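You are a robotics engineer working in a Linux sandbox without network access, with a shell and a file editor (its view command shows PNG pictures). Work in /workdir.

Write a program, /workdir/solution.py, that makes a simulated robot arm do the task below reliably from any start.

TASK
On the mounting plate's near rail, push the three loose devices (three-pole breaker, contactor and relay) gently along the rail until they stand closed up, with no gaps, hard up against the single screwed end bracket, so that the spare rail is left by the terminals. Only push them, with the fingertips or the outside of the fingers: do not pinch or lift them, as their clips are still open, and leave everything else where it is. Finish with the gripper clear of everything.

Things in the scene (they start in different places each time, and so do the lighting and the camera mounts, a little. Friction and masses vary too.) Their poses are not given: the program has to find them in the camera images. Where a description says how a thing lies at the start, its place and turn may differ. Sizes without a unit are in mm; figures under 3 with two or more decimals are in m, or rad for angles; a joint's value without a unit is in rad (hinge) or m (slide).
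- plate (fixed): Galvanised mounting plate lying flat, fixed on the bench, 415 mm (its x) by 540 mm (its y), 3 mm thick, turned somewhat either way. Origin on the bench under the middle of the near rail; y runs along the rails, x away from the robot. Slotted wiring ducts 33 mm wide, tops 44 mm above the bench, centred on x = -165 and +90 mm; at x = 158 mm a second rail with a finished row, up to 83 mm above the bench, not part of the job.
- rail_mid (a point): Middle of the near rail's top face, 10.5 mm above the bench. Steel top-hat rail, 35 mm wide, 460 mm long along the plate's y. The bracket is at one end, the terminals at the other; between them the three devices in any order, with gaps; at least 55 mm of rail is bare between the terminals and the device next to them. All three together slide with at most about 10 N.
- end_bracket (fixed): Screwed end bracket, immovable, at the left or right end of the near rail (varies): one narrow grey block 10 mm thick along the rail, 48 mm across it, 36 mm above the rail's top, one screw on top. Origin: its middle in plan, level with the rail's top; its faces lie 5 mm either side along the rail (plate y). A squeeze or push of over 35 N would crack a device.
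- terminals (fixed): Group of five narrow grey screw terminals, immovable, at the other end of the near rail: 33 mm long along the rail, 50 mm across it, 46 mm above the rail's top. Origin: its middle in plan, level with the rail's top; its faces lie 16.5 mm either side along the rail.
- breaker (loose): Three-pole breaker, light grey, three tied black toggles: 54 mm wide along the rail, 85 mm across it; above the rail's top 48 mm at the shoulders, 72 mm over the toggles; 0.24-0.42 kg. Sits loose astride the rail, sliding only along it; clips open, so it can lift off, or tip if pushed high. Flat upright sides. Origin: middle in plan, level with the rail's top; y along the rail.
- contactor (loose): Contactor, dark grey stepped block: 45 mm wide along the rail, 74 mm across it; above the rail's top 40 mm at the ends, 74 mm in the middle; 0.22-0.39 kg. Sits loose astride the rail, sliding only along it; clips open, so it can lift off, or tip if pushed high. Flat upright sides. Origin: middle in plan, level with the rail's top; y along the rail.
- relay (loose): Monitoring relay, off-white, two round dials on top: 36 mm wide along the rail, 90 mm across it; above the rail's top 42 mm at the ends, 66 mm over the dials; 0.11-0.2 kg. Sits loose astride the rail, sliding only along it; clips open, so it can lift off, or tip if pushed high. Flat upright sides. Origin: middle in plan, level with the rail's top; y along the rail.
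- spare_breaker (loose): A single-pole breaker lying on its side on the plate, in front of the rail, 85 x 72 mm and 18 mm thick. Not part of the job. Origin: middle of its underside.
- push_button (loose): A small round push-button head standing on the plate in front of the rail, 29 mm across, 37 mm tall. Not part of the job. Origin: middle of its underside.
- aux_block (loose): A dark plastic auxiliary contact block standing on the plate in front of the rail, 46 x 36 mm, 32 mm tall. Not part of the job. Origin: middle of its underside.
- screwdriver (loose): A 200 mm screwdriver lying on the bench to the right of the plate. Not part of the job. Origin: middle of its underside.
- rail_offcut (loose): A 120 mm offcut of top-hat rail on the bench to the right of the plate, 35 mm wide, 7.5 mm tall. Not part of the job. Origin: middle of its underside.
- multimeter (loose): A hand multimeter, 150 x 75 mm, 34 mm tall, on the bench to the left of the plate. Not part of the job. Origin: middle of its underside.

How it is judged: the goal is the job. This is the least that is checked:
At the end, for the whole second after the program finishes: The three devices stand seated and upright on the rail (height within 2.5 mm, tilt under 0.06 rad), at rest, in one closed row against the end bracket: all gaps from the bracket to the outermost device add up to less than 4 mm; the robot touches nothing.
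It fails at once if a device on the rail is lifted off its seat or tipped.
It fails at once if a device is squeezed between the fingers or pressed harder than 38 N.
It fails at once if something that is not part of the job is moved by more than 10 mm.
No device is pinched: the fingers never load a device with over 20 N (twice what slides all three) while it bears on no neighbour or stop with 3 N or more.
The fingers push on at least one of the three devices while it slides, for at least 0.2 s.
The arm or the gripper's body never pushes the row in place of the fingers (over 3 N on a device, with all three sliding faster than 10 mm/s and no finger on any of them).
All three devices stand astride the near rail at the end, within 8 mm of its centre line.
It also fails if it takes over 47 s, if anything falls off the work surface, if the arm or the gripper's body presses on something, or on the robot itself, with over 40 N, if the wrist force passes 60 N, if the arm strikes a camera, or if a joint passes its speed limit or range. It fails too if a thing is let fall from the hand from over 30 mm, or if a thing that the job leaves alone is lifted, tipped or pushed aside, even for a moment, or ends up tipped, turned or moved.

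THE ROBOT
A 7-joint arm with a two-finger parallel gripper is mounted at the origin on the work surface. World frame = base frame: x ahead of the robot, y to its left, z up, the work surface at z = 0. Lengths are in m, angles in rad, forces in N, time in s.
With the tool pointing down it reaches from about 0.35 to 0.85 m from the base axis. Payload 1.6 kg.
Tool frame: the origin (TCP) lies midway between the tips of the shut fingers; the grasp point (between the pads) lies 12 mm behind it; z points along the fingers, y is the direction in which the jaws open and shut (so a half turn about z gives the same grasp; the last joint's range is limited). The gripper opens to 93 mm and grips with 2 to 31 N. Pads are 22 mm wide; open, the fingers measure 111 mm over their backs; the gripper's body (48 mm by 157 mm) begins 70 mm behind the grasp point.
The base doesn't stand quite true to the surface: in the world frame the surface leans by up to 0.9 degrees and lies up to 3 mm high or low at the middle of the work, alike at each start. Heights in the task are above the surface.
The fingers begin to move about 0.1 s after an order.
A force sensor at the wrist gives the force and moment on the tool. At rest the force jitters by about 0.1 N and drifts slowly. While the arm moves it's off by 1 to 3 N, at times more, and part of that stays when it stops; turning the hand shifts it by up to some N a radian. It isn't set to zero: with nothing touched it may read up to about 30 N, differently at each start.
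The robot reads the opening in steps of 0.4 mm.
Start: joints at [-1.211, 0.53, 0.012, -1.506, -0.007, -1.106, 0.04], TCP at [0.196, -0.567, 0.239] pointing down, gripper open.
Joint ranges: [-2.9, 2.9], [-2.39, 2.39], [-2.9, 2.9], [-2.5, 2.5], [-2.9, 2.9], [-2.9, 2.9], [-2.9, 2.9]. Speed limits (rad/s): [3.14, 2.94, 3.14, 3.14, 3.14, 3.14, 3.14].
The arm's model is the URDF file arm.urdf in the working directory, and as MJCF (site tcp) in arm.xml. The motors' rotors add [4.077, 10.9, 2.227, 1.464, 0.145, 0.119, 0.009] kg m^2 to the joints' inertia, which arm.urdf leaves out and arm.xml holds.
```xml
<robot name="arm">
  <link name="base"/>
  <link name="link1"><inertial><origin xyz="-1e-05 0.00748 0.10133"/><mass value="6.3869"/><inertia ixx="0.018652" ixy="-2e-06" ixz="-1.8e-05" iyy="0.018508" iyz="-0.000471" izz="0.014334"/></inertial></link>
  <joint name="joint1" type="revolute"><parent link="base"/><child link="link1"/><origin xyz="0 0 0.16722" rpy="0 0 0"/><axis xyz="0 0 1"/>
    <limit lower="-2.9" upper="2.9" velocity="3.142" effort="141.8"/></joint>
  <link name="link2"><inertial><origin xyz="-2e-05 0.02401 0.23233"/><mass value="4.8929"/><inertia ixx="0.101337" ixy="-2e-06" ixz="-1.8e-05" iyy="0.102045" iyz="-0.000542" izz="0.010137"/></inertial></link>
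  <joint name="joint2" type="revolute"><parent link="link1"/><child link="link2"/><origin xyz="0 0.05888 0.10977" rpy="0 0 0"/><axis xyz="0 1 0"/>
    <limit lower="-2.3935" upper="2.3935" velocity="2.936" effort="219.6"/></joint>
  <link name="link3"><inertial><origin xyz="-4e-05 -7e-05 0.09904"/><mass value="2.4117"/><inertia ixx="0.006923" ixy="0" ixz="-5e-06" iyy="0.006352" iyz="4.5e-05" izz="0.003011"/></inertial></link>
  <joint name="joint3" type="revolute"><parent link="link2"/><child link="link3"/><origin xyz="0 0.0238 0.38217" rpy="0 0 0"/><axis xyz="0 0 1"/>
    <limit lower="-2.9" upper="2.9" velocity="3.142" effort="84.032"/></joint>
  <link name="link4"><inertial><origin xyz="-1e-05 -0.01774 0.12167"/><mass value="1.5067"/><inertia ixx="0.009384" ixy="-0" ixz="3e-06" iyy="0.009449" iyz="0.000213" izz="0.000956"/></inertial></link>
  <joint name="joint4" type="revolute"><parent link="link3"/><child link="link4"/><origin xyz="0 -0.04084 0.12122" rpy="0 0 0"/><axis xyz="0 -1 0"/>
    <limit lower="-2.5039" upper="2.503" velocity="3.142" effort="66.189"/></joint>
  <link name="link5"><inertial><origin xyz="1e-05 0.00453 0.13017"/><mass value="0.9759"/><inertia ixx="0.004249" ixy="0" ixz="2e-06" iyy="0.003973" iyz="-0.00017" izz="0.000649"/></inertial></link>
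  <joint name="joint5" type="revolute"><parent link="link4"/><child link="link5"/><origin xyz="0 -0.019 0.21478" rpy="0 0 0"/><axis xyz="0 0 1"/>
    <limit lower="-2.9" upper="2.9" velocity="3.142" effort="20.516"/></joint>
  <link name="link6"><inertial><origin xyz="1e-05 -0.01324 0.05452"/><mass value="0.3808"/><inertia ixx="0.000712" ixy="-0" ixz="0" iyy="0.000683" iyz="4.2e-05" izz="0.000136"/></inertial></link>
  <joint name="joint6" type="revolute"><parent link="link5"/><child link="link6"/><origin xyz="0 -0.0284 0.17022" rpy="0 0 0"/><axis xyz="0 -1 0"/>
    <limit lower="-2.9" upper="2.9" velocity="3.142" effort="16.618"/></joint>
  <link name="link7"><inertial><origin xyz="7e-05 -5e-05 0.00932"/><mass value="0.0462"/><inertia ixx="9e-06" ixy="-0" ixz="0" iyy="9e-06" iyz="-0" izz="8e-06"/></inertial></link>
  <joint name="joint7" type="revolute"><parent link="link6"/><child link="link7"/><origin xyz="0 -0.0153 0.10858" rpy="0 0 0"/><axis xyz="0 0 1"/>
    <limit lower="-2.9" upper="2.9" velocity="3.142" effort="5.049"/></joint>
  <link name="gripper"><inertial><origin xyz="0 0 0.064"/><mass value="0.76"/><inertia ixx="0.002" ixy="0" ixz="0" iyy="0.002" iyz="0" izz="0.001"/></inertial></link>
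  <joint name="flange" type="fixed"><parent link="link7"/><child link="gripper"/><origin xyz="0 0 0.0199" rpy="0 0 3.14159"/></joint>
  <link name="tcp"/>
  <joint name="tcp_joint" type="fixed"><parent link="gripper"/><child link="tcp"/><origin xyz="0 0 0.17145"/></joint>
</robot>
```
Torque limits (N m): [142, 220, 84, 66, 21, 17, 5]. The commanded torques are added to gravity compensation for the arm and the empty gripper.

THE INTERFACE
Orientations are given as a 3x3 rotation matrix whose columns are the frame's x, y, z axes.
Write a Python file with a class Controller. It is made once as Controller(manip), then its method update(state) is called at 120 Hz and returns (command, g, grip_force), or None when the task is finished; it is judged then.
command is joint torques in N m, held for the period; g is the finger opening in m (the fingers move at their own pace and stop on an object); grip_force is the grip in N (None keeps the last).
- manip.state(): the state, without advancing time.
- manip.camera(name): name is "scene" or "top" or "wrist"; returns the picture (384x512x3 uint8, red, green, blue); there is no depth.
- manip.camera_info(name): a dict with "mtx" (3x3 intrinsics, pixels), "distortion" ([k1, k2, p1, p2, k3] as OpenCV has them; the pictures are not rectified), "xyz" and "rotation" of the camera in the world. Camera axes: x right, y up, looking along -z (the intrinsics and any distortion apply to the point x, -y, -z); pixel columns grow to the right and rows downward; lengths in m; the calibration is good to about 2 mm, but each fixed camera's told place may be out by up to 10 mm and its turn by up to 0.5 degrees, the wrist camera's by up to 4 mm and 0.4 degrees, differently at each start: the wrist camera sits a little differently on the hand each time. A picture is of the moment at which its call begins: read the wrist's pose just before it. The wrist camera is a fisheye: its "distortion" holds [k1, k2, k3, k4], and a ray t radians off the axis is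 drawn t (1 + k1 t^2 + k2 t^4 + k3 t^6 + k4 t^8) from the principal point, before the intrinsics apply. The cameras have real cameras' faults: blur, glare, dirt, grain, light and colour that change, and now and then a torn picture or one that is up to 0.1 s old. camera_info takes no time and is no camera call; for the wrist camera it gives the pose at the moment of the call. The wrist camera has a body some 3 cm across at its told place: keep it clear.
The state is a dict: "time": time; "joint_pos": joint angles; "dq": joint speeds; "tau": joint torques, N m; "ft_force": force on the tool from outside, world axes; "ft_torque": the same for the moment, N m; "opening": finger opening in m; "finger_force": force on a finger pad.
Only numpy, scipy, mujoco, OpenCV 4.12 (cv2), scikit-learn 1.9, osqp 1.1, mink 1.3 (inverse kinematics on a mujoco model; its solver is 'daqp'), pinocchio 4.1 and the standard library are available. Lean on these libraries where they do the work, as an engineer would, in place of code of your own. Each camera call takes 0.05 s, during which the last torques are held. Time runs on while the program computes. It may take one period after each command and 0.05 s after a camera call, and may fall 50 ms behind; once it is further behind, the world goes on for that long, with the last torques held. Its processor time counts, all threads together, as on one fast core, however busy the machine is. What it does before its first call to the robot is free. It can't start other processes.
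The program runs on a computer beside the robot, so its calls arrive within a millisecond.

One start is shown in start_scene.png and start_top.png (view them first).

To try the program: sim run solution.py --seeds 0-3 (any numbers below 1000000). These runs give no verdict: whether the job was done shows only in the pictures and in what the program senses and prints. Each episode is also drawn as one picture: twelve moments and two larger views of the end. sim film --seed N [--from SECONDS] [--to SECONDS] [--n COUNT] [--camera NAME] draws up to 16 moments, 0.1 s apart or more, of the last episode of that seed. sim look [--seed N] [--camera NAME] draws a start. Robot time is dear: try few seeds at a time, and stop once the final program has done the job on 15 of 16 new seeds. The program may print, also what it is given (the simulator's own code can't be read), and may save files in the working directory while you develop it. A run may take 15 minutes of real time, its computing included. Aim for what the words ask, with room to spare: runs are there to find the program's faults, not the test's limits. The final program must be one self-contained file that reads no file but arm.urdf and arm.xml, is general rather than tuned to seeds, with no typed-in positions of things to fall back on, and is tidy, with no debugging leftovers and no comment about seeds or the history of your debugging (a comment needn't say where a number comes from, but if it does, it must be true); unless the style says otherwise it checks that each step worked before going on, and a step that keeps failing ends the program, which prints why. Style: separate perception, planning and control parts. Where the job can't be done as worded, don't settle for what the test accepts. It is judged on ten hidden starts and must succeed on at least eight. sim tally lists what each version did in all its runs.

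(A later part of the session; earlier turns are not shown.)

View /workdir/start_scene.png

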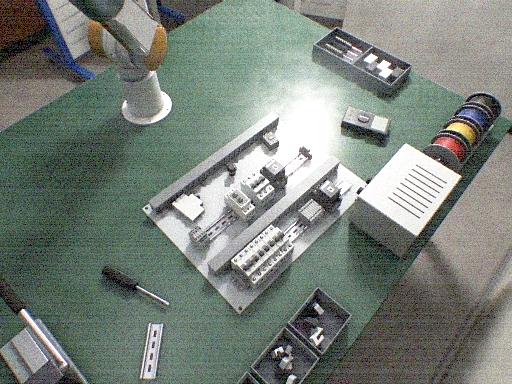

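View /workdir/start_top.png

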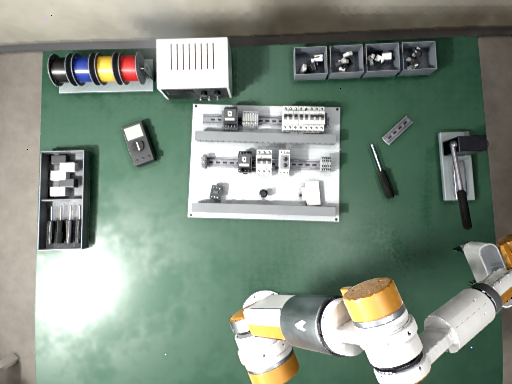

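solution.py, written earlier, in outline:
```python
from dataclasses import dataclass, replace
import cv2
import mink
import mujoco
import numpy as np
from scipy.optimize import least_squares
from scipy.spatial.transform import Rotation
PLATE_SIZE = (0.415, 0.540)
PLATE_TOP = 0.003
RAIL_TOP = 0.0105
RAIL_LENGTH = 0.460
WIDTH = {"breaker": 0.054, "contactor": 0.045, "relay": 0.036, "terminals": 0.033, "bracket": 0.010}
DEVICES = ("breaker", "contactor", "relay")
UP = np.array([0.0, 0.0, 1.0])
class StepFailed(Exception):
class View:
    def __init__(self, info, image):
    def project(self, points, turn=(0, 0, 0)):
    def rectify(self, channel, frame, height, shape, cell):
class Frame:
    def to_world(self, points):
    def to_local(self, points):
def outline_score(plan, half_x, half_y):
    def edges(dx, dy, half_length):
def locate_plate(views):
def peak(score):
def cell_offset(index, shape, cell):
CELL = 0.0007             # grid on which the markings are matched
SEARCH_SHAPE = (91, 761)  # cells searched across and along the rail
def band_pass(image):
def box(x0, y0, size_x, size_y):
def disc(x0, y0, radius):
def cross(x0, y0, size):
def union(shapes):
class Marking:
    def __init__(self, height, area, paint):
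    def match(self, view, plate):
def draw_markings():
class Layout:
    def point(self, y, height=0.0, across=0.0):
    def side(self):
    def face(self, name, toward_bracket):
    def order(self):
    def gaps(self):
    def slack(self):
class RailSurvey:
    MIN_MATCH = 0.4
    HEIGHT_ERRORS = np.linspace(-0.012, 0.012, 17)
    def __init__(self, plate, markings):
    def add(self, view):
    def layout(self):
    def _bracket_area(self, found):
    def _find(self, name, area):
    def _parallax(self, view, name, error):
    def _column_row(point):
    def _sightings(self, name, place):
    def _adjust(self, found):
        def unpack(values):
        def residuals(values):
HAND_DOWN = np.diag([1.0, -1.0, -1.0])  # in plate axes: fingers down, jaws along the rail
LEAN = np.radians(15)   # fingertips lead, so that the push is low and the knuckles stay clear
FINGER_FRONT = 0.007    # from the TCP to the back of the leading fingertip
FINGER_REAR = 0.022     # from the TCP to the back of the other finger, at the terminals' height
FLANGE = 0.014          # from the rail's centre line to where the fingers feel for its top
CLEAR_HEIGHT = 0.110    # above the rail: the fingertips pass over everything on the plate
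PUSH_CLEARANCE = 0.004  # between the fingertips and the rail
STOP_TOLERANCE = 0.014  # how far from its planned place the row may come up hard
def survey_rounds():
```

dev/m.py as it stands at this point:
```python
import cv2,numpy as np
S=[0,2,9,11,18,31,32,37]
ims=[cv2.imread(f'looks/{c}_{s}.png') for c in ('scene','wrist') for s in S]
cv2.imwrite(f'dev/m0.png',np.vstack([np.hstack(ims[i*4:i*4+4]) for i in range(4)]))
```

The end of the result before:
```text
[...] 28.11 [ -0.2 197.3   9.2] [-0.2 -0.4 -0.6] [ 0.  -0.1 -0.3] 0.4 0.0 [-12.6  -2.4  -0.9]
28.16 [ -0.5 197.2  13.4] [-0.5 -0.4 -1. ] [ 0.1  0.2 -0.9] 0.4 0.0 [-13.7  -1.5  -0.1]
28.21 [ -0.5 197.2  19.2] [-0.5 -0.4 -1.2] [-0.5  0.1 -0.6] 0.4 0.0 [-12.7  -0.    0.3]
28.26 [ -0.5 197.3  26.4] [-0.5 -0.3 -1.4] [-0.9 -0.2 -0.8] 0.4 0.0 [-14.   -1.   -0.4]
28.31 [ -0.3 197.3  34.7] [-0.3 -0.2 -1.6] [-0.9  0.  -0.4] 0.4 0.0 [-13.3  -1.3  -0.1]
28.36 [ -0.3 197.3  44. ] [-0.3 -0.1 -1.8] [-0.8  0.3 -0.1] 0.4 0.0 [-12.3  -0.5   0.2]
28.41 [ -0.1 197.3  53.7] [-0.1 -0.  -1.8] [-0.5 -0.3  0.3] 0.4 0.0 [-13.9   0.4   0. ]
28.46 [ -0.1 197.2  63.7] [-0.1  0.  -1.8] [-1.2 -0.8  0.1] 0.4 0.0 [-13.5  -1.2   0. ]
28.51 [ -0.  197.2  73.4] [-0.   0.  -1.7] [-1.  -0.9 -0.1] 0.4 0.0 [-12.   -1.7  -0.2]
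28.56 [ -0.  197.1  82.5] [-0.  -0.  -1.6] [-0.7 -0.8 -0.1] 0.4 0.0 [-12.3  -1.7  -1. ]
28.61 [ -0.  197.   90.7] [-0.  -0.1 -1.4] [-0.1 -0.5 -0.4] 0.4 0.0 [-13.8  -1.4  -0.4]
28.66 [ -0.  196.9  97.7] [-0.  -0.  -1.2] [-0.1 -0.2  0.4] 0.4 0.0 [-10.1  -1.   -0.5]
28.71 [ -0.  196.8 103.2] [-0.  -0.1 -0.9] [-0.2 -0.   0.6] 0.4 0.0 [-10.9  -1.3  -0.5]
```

```bash
cd /workdir; cat > dev/audit.py <<'E'
import sys,pickle,glob; sys.path.insert(0,'.')
from solution import *
np.set_printoptions(precision=1,suppress=True,linewidth=220)
MK=draw_markings(); tiles=[]
for f in sys.argv[1:]:
    D=pickle.load(open(f,'rb')); V=[View(s[2],s[1]) for s in D['shots']]; pl=locate_plate(V[:2]); print(f,len(V),'pictures')
    for sub,names in ((V[2:8],list(MK)),(V[-3:],[*DEVICES,'bracket'])):
        S=RailSurvey(pl,{n:MK[n] for n in names})
        for v in sub: S.add(v)
        try: L=S.layout()
        except StepFailed as e: print('   ',e); continue
        F={n:S._find(n,True) for n in names if n!='bracket'}; A=S._bracket_area(F); F['bracket']=S._find('bracket',A); out=[]
        for n in names:
            T=np.max([sum(cv2.warpAffine(s,S._parallax(v,n,e),SEARCH_SHAPE[::-1],flags=17)**2 for v,s in zip(S.views,S.scores[n])) for e in S.HEIGHT_ERRORS],0)*(A if n=='bracket' else 1)
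            out.append(f"{n} n={len(S._sightings(n,F[n]))} rival={(T*(abs(S.y-F[n][1])>.005)).max()/T.max():.2f}")
        print('   ',' | '.join(out))
    G=np.array(D['log']); P=D['plans'][0]; d=P['direction']; x=np.cross(d,UP); B=np.c_[x,d,np.cross(x,d)]
    p=(G[:,1:4]-P['entry'])@B*1e3; Fo=G[:,7:10]@B; low=(p[:,2]<15)&(p[:,1]>3); sl=low&(p[:,1]<P['to_stop']*1e3-20)
    print(f"    push z {np.median(p[low,2]):.1f} stop err {p[low,1].max()-P['to_stop']*1e3:.1f} slide max {-Fo[sl,1].min():.1f} press {-Fo[low,1].min():.1f} Fz {Fo[low,2].min():.1f}..{Fo[low,2].max():.1f} touch {Fo[(p[:,2]<15)&(p[:,1]<3),2].max():.1f} free {np.linalg.norm(Fo[p[:,2]>15],axis=1).max():.1f}")
    tiles.append(np.clip(V[-2].image[50:290,40:472,::-1]*220/np.percentile(V[-2].image,99),0,255).astype(np.uint8))
while len(tiles)%4: tiles.append(0*tiles[0])
cv2.imwrite('dev/m0.png',np.vstack([np.hstack(tiles[i:i+4]) for i in range(0,len(tiles),4)]))
E
python dev/audit.py data/r_*; sed -n '/^# Planning/,$p' solution.py; sim tally
```

View /workdir/dev/m0.png

```bash
cd /workdir; p=$(sim film --seed 0 --from 17 --to 27.2 --n 9 --camera wrist | grep -o '/workdir.*png'); cp $p dev/m1.png
```

View /workdir/dev/m1.png

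```text
data/r_431_22.pkl 11 pictures
    breaker n=5 rival=0.63 | contactor n=4 rival=0.29 | relay n=4 rival=0.29 | terminals n=3 rival=0.90 | bracket n=3 rival=0.19
    breaker n=3 rival=0.64 | contactor n=3 rival=0.29 | relay n=3 rival=0.33 | bracket n=2 rival=0.19
    push z 6.7 stop err -0.8 slide max 1.9 press 9.6 Fz -0.7..8.1 touch 4.3 free 2.2
data/r_494_49.pkl 11 pictures
    breaker n=5 rival=0.63 | contactor n=3 rival=0.41 | relay n=3 rival=0.31 | terminals n=2 rival=0.81 | bracket n=3 rival=0.28
    breaker n=3 rival=0.63 | contactor n=3 rival=0.41 | relay n=3 rival=0.29 | bracket n=2 rival=0.36
    push z 4.2 stop err -1.7 slide max 2.0 press 10.3 Fz -2.0..5.0 touch 4.3 free 2.1
data/r_550_-27.pkl 11 pictures
    breaker n=5 rival=0.54 | contactor n=3 rival=0.35 | relay n=3 rival=0.38 | terminals n=3 rival=0.79 | bracket n=2 rival=0.27
    breaker n=3 rival=0.60 | contactor n=3 rival=0.36 | relay n=3 rival=0.37 | bracket n=2 rival=0.26
    push z 4.4 stop err 4.2 slide max 2.1 press 8.8 Fz -0.9..4.4 touch 4.9 free 2.9
# Planning
# ======================================================================================

HAND_DOWN = np.diag([1.0, -1.0, -1.0])  # in plate axes: fingers down, jaws along the rail
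LEAN = np.radians(15)   # fingertips lead, so that the push is low and the knuckles stay clear
FINGER_FRONT = 0.007    # from the TCP to the back of the leading fingertip
FINGER_REAR = 0.022     # from the TCP to the back of the other finger, at the terminals' height
FLANGE = 0.014          # from the rail's centre line to where the fingers feel for its top
CLEAR_HEIGHT = 0.110    # above the rail: the fingertips pass over everything on the plate
PUSH_CLEARANCE = 0.004  # between the fingertips and the rail
STOP_TOLERANCE = 0.014  # how far from its planned place the row may come up hard


def survey_rounds():
    """Camera places (plate coordinates) covering the rail; the second round is a reserve."""
    first = [(0.03 + 0.04 * (i % 2), y, 0.30) for i, y in enumerate(np.linspace(-0.25, 0.25, 6))]
    return [first, [(0.09, y, 0.33) for y in np.linspace(0.2, -0.2, 4)]]


def inspection_rounds(layout):
    """The same for the closed row, which hides the bracket unless seen from beyond it."""
    def place(x, beyond, z):
        return x, layout.places["bracket"] + layout.side * beyond, z

    return [[place(0.05, -0.10, 0.29), place(0.03, 0.0, 0.29), place(0.06, 0.05, 0.29)],
            [place(0.09, 0.02, 0.31), place(0.02, 0.07, 0.29), place(0.09, -0.05, 0.33)]]


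def hand_pose_for(plate, camera_place, camera_in_tool):
    rotation = plate.axes @ HAND_DOWN
    return plate.to_world(camera_place) - rotation @ camera_in_tool, rotation


class PushPlan:
    """Where the fingers go down, and how fast they move from there along the rail."""

    def __init__(self, layout):
        spare = layout.gaps()[-1] - FINGER_FRONT - FINGER_REAR
        if spare < 0.016:
            raise StepFailed("there is no room for the fingers beside the terminals")
        self.to_contact = min(spare / 2, 0.020)
        self.to_stop = self.to_contact + layout.slack()
        self.push_time = 5.0 + self.to_stop / 0.030
        outer_face = layout.face(layout.order()[-2], toward_bracket=False)
        y = outer_face - layout.side * (FINGER_FRONT + self.to_contact)
        self.entry = layout.point(y)
        self.flange = layout.point(y, across=FLANGE)
        ahead = layout.point(y + layout.side) - self.entry
        self.direction = ahead / np.linalg.norm(ahead)
        lean = Rotation.from_euler("x", layout.side * LEAN).as_matrix()
        self.rotation = layout.plate.axes @ lean @ HAND_DOWN

    def speed(self, travel):
        """Slow where the finger meets the first device, slower where the row meets the bracket."""
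        return min(np.interp(travel - self.to_contact, [0.005, 0.015], [0.015, 0.030]),
                   np.interp(self.to_stop - travel, [0.008, 0.020], [0.006, 0.030]))


# ======================================================================================
# Control
# ======================================================================================

DT = 1 / 120
OPEN, SHUT, GRIP_FORCE = 0.093, 0.0, 25.0
TOUCH_FORCE = 2.5    # the fingertips have met the rail
SLIDE_FORCE = 10.0   # the most that the row should need to slide
PRESS_MARGIN = 6.0   # this much above its sliding force, the row has come up hard


class Arm:
    """Servo to a tool target. Motions are generators that advance the target once a period."""

    BANDWIDTH = 25.0
    WRIST_BOOST = np.diag([0, 0, 0, 0, 0.08, 0.08, 0.008])  # extra gain against wrist friction
    INTEGRAL_RATE = 5.0
    INTEGRAL_LIMIT = np.array([20.0, 20.0, 15.0, 15.0, 7.0, 7.0, 0.7])

    def __init__(self, state):
        self.model = mujoco.MjModel.from_xml_path("arm.xml")
        self.model.opt.gravity[:] = 0  # the robot compensates gravity itself
        self.data = mujoco.MjData(self.model)
        self.reference = mink.Configuration(self.model, np.array(state["joint_pos"]))
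        self.tool_task = mink.FrameTask("tcp", "site", position_cost=1.0, orientation_cost=0.5)
        self.elbow_task = mink.PostureTask(self.model, [0, 0, 2e-3, 0, 0, 0, 0], gain=0.02)
        self.elbow_task.set_target(np.zeros(7))
        self.limits = [mink.ConfigurationLimit(self.model, min_distance_from_limits=0.08),
                       mink.VelocityLimit(self.model, {f"joint{i}": 2.0 for i in range(1, 8)})]
        self.velocity = np.zeros(7)
        self.integral = np.zeros(7)
        self.opening = OPEN
        self.reading = np.array(state["ft_force"])
        self.zero = self.reading
        self.sense(state)
        self.target, self.target_rotation = self.position, self.rotation

    def sense(self, state):
        self.time = state["time"]
        self.measured_opening = state["opening"]
        self.data.qpos[:], self.data.qvel[:] = state["joint_pos"], state["dq"]
        mujoco.mj_forward(self.model, self.data)
        self.position = self.data.site("tcp").xpos.copy()
        self.rotation = self.data.site("tcp").xmat.reshape(3, 3).copy()
        self.reading = self.reading + 0.25 * (state["ft_force"] - self.reading)
        self.force = self.reading - self.zero

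    def torque(self):
        self.tool_task.set_target(mink.SE3.from_rotation_and_translation(
            mink.SO3.from_matrix(self.target_rotation), self.target))
        error = self.reference.q - self.data.qpos
        velocity = mink.solve_ik(self.reference, [self.tool_task, self.elbow_task], DT, "daqp",
                                 damping=1e-6, limits=self.limits)
        self.reference.integrate_inplace(velocity, DT)
        acceleration = np.clip((velocity - self.velocity) / DT, -6, 6)
        self.velocity = velocity

        inertia = np.zeros((7, 7))
        mujoco.mj_fullM(self.model, self.data, inertia)
        gain = (inertia + self.WRIST_BOOST) * self.BANDWIDTH
        spring = gain @ error * self.BANDWIDTH
        damper = gain @ (velocity - self.data.qvel) * 1.6
        self.integral = np.clip(self.integral + self.INTEGRAL_RATE * DT * spring,
                                -self.INTEGRAL_LIMIT, self.INTEGRAL_LIMIT)
        return inertia @ acceleration + self.data.qfrc_bias + spring + damper + self.integral

    def wait(self, duration):
        for _ in range(round(duration / DT)):
            yield

    def settle(self):
        """Come to rest, touching nothing, and zero the force sensor."""
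        yield from self.wait(0.2)
        self.zero, self.force = self.reading, np.zeros(3)
        if np.linalg.norm(self.position - self.target) > 0.005:
            raise StepFailed("the arm did not reach its target")

    def move(self, goal, rotation=None, speed=0.25, force_limit=20.0):
        """Smooth straight move at a mean `speed`, stopped by any force above `force_limit`."""
        start, start_rotation = self.target, self.target_rotation
        rotation = start_rotation if rotation is None else rotation
        turn = Rotation.from_matrix(rotation @ start_rotation.T).as_rotvec()
        duration = 0.3 + max(np.linalg.norm(goal - start) / speed, np.linalg.norm(turn) / 0.35)
        for u in np.linspace(0, 1, round(duration / DT)):
            if np.linalg.norm(self.force) > force_limit:
                self.target = self.position
                raise StepFailed("the hand met something unexpected")
            share = u ** 3 * (10 - 15 * u + 6 * u ** 2)
            self.target = start + share * (goal - start)
            self.target_rotation = Rotation.from_rotvec(share * turn).as_matrix() @ start_rotation
            yield

    def touch_down(self, depth, speed=0.007):
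        """Creep down by at most `depth` until the fingertips touch; return the TCP's height."""
        for _ in range(round(depth / speed / DT)):
            if self.force[2] > TOUCH_FORCE:
                return self.position[2]
            self.target = self.target - UP * speed * DT
            yield
        raise StepFailed("the fingertips did not find the rail where it was seen")

    def push(self, plan):
        """Advance until the row comes up hard at the planned stop; return the force it then bore."""
        start, travel, speed, held = self.target, 0.0, 0.0, 0.0
        deadline = self.time + plan.push_time + 2.0
        sliding = SLIDE_FORCE
        while held < 0.1:
            if np.linalg.norm(self.force) > 1.5 * (SLIDE_FORCE + PRESS_MARGIN):
                raise StepFailed("the pushing force rose too high")
            if travel > plan.to_stop + STOP_TOLERANCE or self.time > deadline:
                raise StepFailed("the row did not come up against the bracket")
            resistance = -self.force @ plan.direction
            at_stop = travel > plan.to_stop - STOP_TOLERANCE
            if travel > plan.to_contact and not at_stop:
                sliding += 0.02 * (min(resistance, SLIDE_FORCE) - sliding)
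            shortfall = (sliding if at_stop else SLIDE_FORCE) + PRESS_MARGIN - resistance
            wanted = plan.speed(travel) * np.clip((shortfall + 0.5) / PRESS_MARGIN, -1, 1)
            speed = min(wanted, speed + 0.1 * DT)
            travel += speed * DT
            self.target = start + travel * plan.direction
            held = held + DT if shortfall < 0 else 0.0
            yield
        if not at_stop:
            raise StepFailed("the row jammed short of the bracket")
        return resistance


# ======================================================================================
# The job, step by step
# ======================================================================================

ATTEMPTS = 3
DEADLINE = 44.5        # nothing is begun that would run on much past this time
HANDLING_TIME = 9.0    # to bring the fingers down before a push and up after it
CLOSED_SLACK = 0.002   # most that the camera may measure in a row that counts as closed


class Controller:
    def __init__(self, manip):
        self.markings = draw_markings()
        self.manip = manip
        self.arm = Arm(manip.state())
        camera = manip.camera_info("wrist")["xyz"]
        self.camera_in_tool = (camera - self.arm.position) @ self.arm.rotation
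        self.steps = self._job()

    def update(self, state):
        self.arm.sense(state)
        try:
            next(self.steps)
        except StopIteration:
            return None
        except StepFailed as failure:
            print(f"Stopped: {failure}.")
            return None
        return self.arm.torque(), self.arm.opening, GRIP_FORCE

    def _job(self):
        plate = yield from self._find_plate()
        layout = yield from self._survey(plate, self.markings, survey_rounds())
        print(f"Found {', '.join(layout.order())}; {1000 * layout.slack():.0f} mm to close.")
        for _ in range(ATTEMPTS):
            pressed_home = yield from self._push_row(PushPlan(layout))
            if not pressed_home:
                layout = yield from self._survey(plate, self.markings, survey_rounds())
                continue
            layout = yield from self._inspect(layout)
            print(f"The gaps now measure {1000 * layout.slack():.1f} mm in all.")
            if layout.slack() < CLOSED_SLACK:
                print("Done: the row is closed up against the bracket.")
                return
        raise StepFailed(f"the row is not home after {ATTEMPTS} pushes")

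    def _picture(self, camera):
        info = self.manip.camera_info(camera)
        return View(info, self.manip.camera(camera))

    def _find_plate(self):
        for _ in range(ATTEMPTS):
            try:
                return locate_plate([self._picture("top"), self._picture("scene")])
            except StepFailed as failure:
                print(f"Looking for the plate: {failure}.")
            yield from self.arm.wait(0.3)
        raise StepFailed("the plate was not found")

    def _survey(self, plate, parts, rounds):
        """Add rounds of wrist pictures until they give a consistent layout of `parts`."""
        survey = RailSurvey(plate, {name: self.markings[name] for name in parts})
        self.arm.opening = OPEN  # keeps the fingers out of the middle of the picture
        for camera_places in rounds:
            for place in camera_places:
                if self.arm.time > DEADLINE:
                    raise StepFailed("no time is left to look at the rail")
                yield from self.arm.move(*hand_pose_for(plate, place, self.camera_in_tool))
                yield from self.arm.settle()
                survey.add(self._picture("wrist"))
            try:
                return survey.layout()
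            except StepFailed as failure:
                print(f"Looking at the rail: {failure}.")
        raise StepFailed("the parts on the rail could not be measured")

    def _inspect(self, layout):
        """Measure the row again, keeping the rail's line and the terminals from before."""
        row = yield from self._survey(layout.plate, (*DEVICES, "bracket"), inspection_rounds(layout))
        return replace(layout, places={**layout.places, **row.places})

    def _push_row(self, plan):
        """Go down, push and withdraw; return whether the row was felt to come up hard."""
        arm = self.arm
        if arm.time + HANDLING_TIME + plan.push_time > DEADLINE:
            raise StepFailed("no time is left for a push")
        arm.opening = SHUT
        yield from arm.move(plan.flange + UP * CLEAR_HEIGHT, plan.rotation)
        try:
            yield from self._lower_fingers(plan)
            force = yield from arm.push(plan)
            print(f"The row came up hard, pressed with {force:.0f} N.")
            pressed_home = True
        except StepFailed as failure:
            print(f"Pushing: {failure}.")
            pressed_home = False
        yield from self._withdraw(plan)
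        return pressed_home

    def _lower_fingers(self, plan):
        """Bring the shut fingertips just above the rail, whose height they find by touch."""
        arm, hover = self.arm, 0.012
        deadline = arm.time + 2.0
        while arm.measured_opening > 0.002:
            if arm.time > deadline:
                raise StepFailed("the fingers did not shut")
            yield
        yield from arm.settle()
        yield from arm.move(plan.flange + UP * hover, speed=0.06, force_limit=7.0)
        yield from arm.settle()
        touch_height = yield from arm.touch_down(depth=2 * hover)
        for x, y, _ in (plan.flange, plan.entry):
            yield from arm.move(np.array([x, y, touch_height + PUSH_CLEARANCE]), speed=0.06)
        yield from arm.settle()

    def _withdraw(self, plan):
        """Ease off and back away before rising, so that no finger drags a device upward."""
        arm = self.arm
        for distance, speed in ((0.003, 0.004), (0.010, 0.05)):
            back = np.clip((arm.target - plan.entry) @ plan.direction, 0.0, distance)
            yield from arm.move(arm.target - back * plan.direction, speed=speed, force_limit=np.inf)
        rise = plan.entry[2] + CLEAR_HEIGHT - arm.target[2]
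        yield from arm.move(arm.target + UP * rise, speed=0.15, force_limit=np.inf)
version 1, dev/p0.py: 2 runs, on seeds 0-1; peak wrist force 0 N, highest fall 0 mm, largest shift of a thing to be left alone 0 mm
version 2, dev/p1.py: 2 runs, on seeds 0-1; peak wrist force 1 N, highest fall 0 mm, largest shift of a thing to be left alone 0 mm
version 3, dev/logged.py: 1 runs, on seeds 1; peak wrist force 22 N, highest fall 0 mm, largest shift of a thing to be left alone 0 mm
version 4, dev/logged.py: 3 runs, on seeds 0,9,30; peak wrist force 13 N, highest fall 0 mm, largest shift of a thing to be left alone 0 mm
The program as it stands hasn't run.
```

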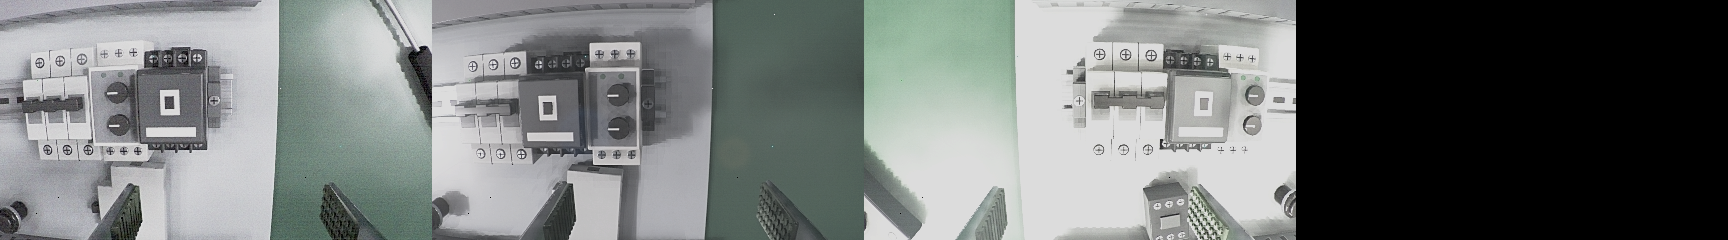

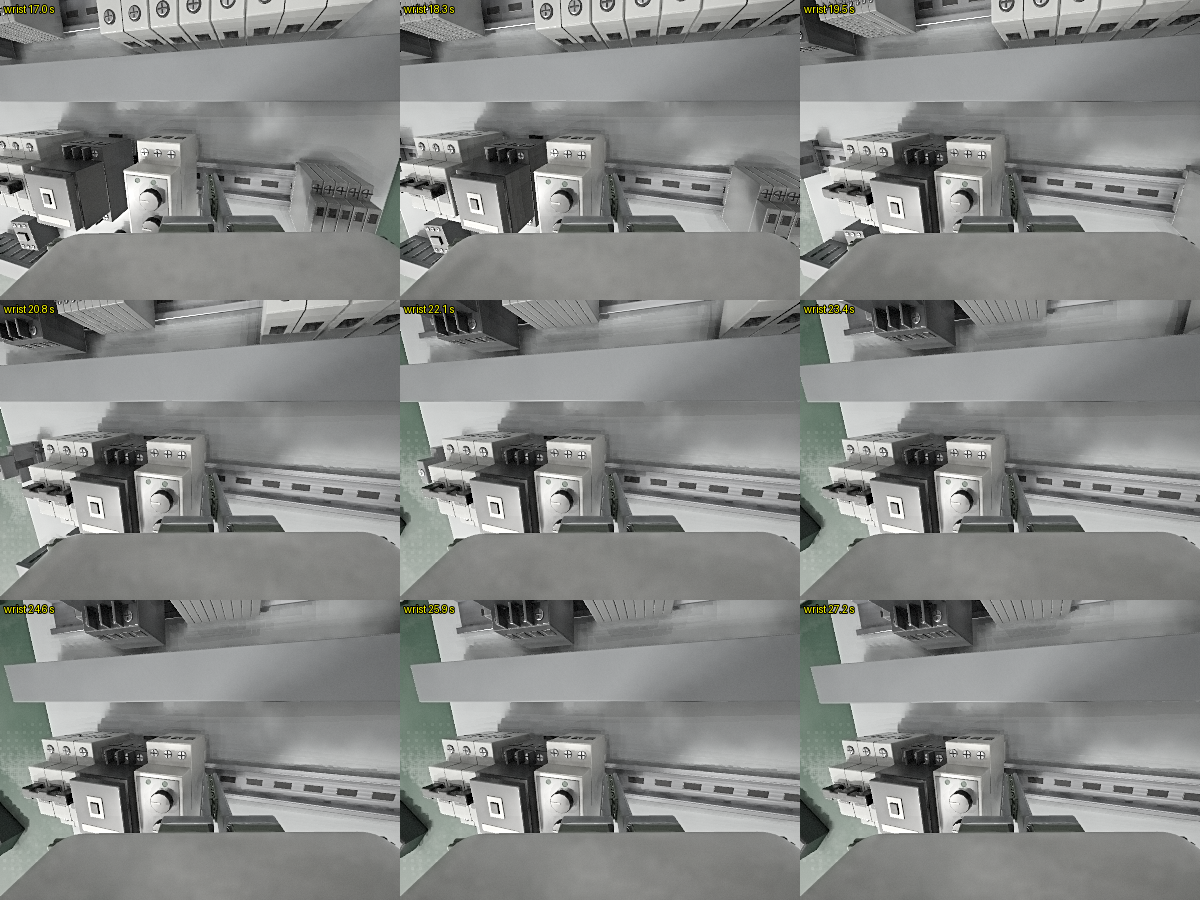

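```bash
cd /workdir; python - <<'E'
import pickle,numpy as np
np.set_printoptions(precision=2,suppress=True,linewidth=200)
D=pickle.load(open('data/r_494_49.pkl','rb')); G=np.array(D['log']); P=D['plans'][0]; d=P['direction']; x=np.cross(d,[0,0,1]); B=np.c_[x,d,np.cross(x,d)]
p=(G[:,1:4]-P['entry'])@B*1e3; F=G[:,7:10]@B; low=(p[:,2]<15)&(p[:,1]>3)
i=np.argmin(np.where(low,F[:,2],9))
for k in range(i-90,i+60,6): print(round(G[k,0],2),p[k],F[k],round(G[k,14],1))
E
```

```text
25.65 [ -0.05 216.54   4.08] [ 2.03 -6.46  3.16] 3.4
25.7 [ -0.06 216.56   4.07] [ 2.16 -7.2   3.74] 3.9
25.75 [ -0.06 216.57   4.06] [ 2.38 -7.73  4.11] 4.1
25.8 [ -0.07 216.59   4.06] [ 2.55 -8.33  4.45] 4.3
25.85 [ -0.07 216.6    4.05] [ 2.72 -8.92  4.68] 4.6
25.9 [ -0.07 216.6    4.05] [ 2.82 -9.14  4.92] 4.7
25.95 [ -0.08 216.61   4.05] [ 2.97 -9.6   4.97] 4.9
26.0 [ -0.08 216.62   4.06] [ 3.1  -9.8   5.03] 5.0
26.05 [ -0.09 216.62   4.06] [ 3.31 -9.93  5.  ] 5.0
26.1 [ -0.09 216.63   4.06] [  3.48 -10.12   4.99] 5.2
26.15 [ -0.09 216.63   4.06] [  3.49 -10.29   4.95] 5.2
26.2 [ -0.09 216.6    4.07] [ 3.45 -9.62  4.58] 4.5
26.25 [ -0.08 216.56   4.11] [ 2.92 -7.89  2.94] 3.5
26.3 [ -0.06 216.49   4.16] [ 2.07 -5.85  0.86] 2.3
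26.35 [ -0.04 216.44   4.23] [ 1.24 -3.88 -1.16] 1.6
26.4 [ -0.02 216.38   4.29] [ 0.71 -2.4  -1.98] 0.9
26.45 [  0.03 216.34   4.36] [ 0.12 -1.35 -1.3 ] 0.4
26.5 [  0.14 216.29   4.42] [-0.12 -0.68 -0.47] 0.2
26.55 [  0.32 216.2    4.46] [ 0.17 -0.1  -0.01] 0.0
26.6 [  0.34 216.     4.48] [ 0.22  0.04 -0.17] 0.0
26.65 [  0.3  215.76   4.48] [ 0.3  -0.06 -0.16] 0.0
26.7 [  0.27 215.57   4.48] [ 0.29  0.07 -0.15] 0.0
26.75 [  0.29 215.47   4.47] [ 0.43  0.05 -0.28] 0.0
26.8 [  0.36 215.37   4.44] [ 0.5   0.07 -0.21] 0.0
26.85 [  0.39 215.23   4.4 ] [ 0.35 -0.02 -0.1 ] 0.0
```

```bash
cd /workdir; python - <<'E'
s=open('solution.py').read()
def rep(a,b):
    global s
    assert s.count(a)==1,a
    s=s.replace(a,b)
rep('''        for distance, speed in ((0.003, 0.004), (0.010, 0.05)):
''','''        square_to_fingers = plan.direction + UP * np.tan(LEAN)  # the way the wrist springs back
        for way, distance, speed in ((square_to_fingers, 0.003, 0.004), (plan.direction, 0.010, 0.05)):
''')
rep("arm.target - back * plan.direction, speed=speed","arm.target - back * way, speed=speed")
rep("DEADLINE = 44.5 ","DEADLINE = 44.0 ")
open('solution.py','w').write(s)
E
cat solution.py dev/logger.py > dev/logged.py; sim run dev/logged.py --seeds 9; python dev/audit.py data/r_494_49.pkl
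```

```text
seed 9: ran (32.8 s, 0.42 s of it while the program computed)
  peaks (forces smoothed over 0.04 s; joint_speed as a share of its limit): {'wrist_N': 12.67, 'joint_speed': 0.36}
  printed:
      t 9.6 [-9.3 12.2 -6.  -4.8] [131.8  31.7  34.7  74.9]
    Found bracket, relay, contactor, breaker, terminals; 198 mm to close.
    The row came up hard, pressed with 8 N.
      t 31.4 [-9.6 11.8 -5.2 -3.2] [ 0.   0.3 -0.1]
    The gaps now measure 0.3 mm in all.
    Done: the row is closed up against the bracket.
      saved 494_49
seed 9 drawn, picture: /workdir/pics/film_9_9.png
1 run
data/r_494_49.pkl 11 pictures
    breaker n=5 rival=0.63 | contactor n=3 rival=0.41 | relay n=3 rival=0.31 | terminals n=2 rival=0.81 | bracket n=3 rival=0.28
    breaker n=3 rival=0.64 | contactor n=3 rival=0.41 | relay n=3 rival=0.30 | bracket n=2 rival=0.36
    push z 4.2 stop err -1.6 slide max 2.0 press 10.8 Fz -1.8..7.0 touch 4.3 free 2.1
```

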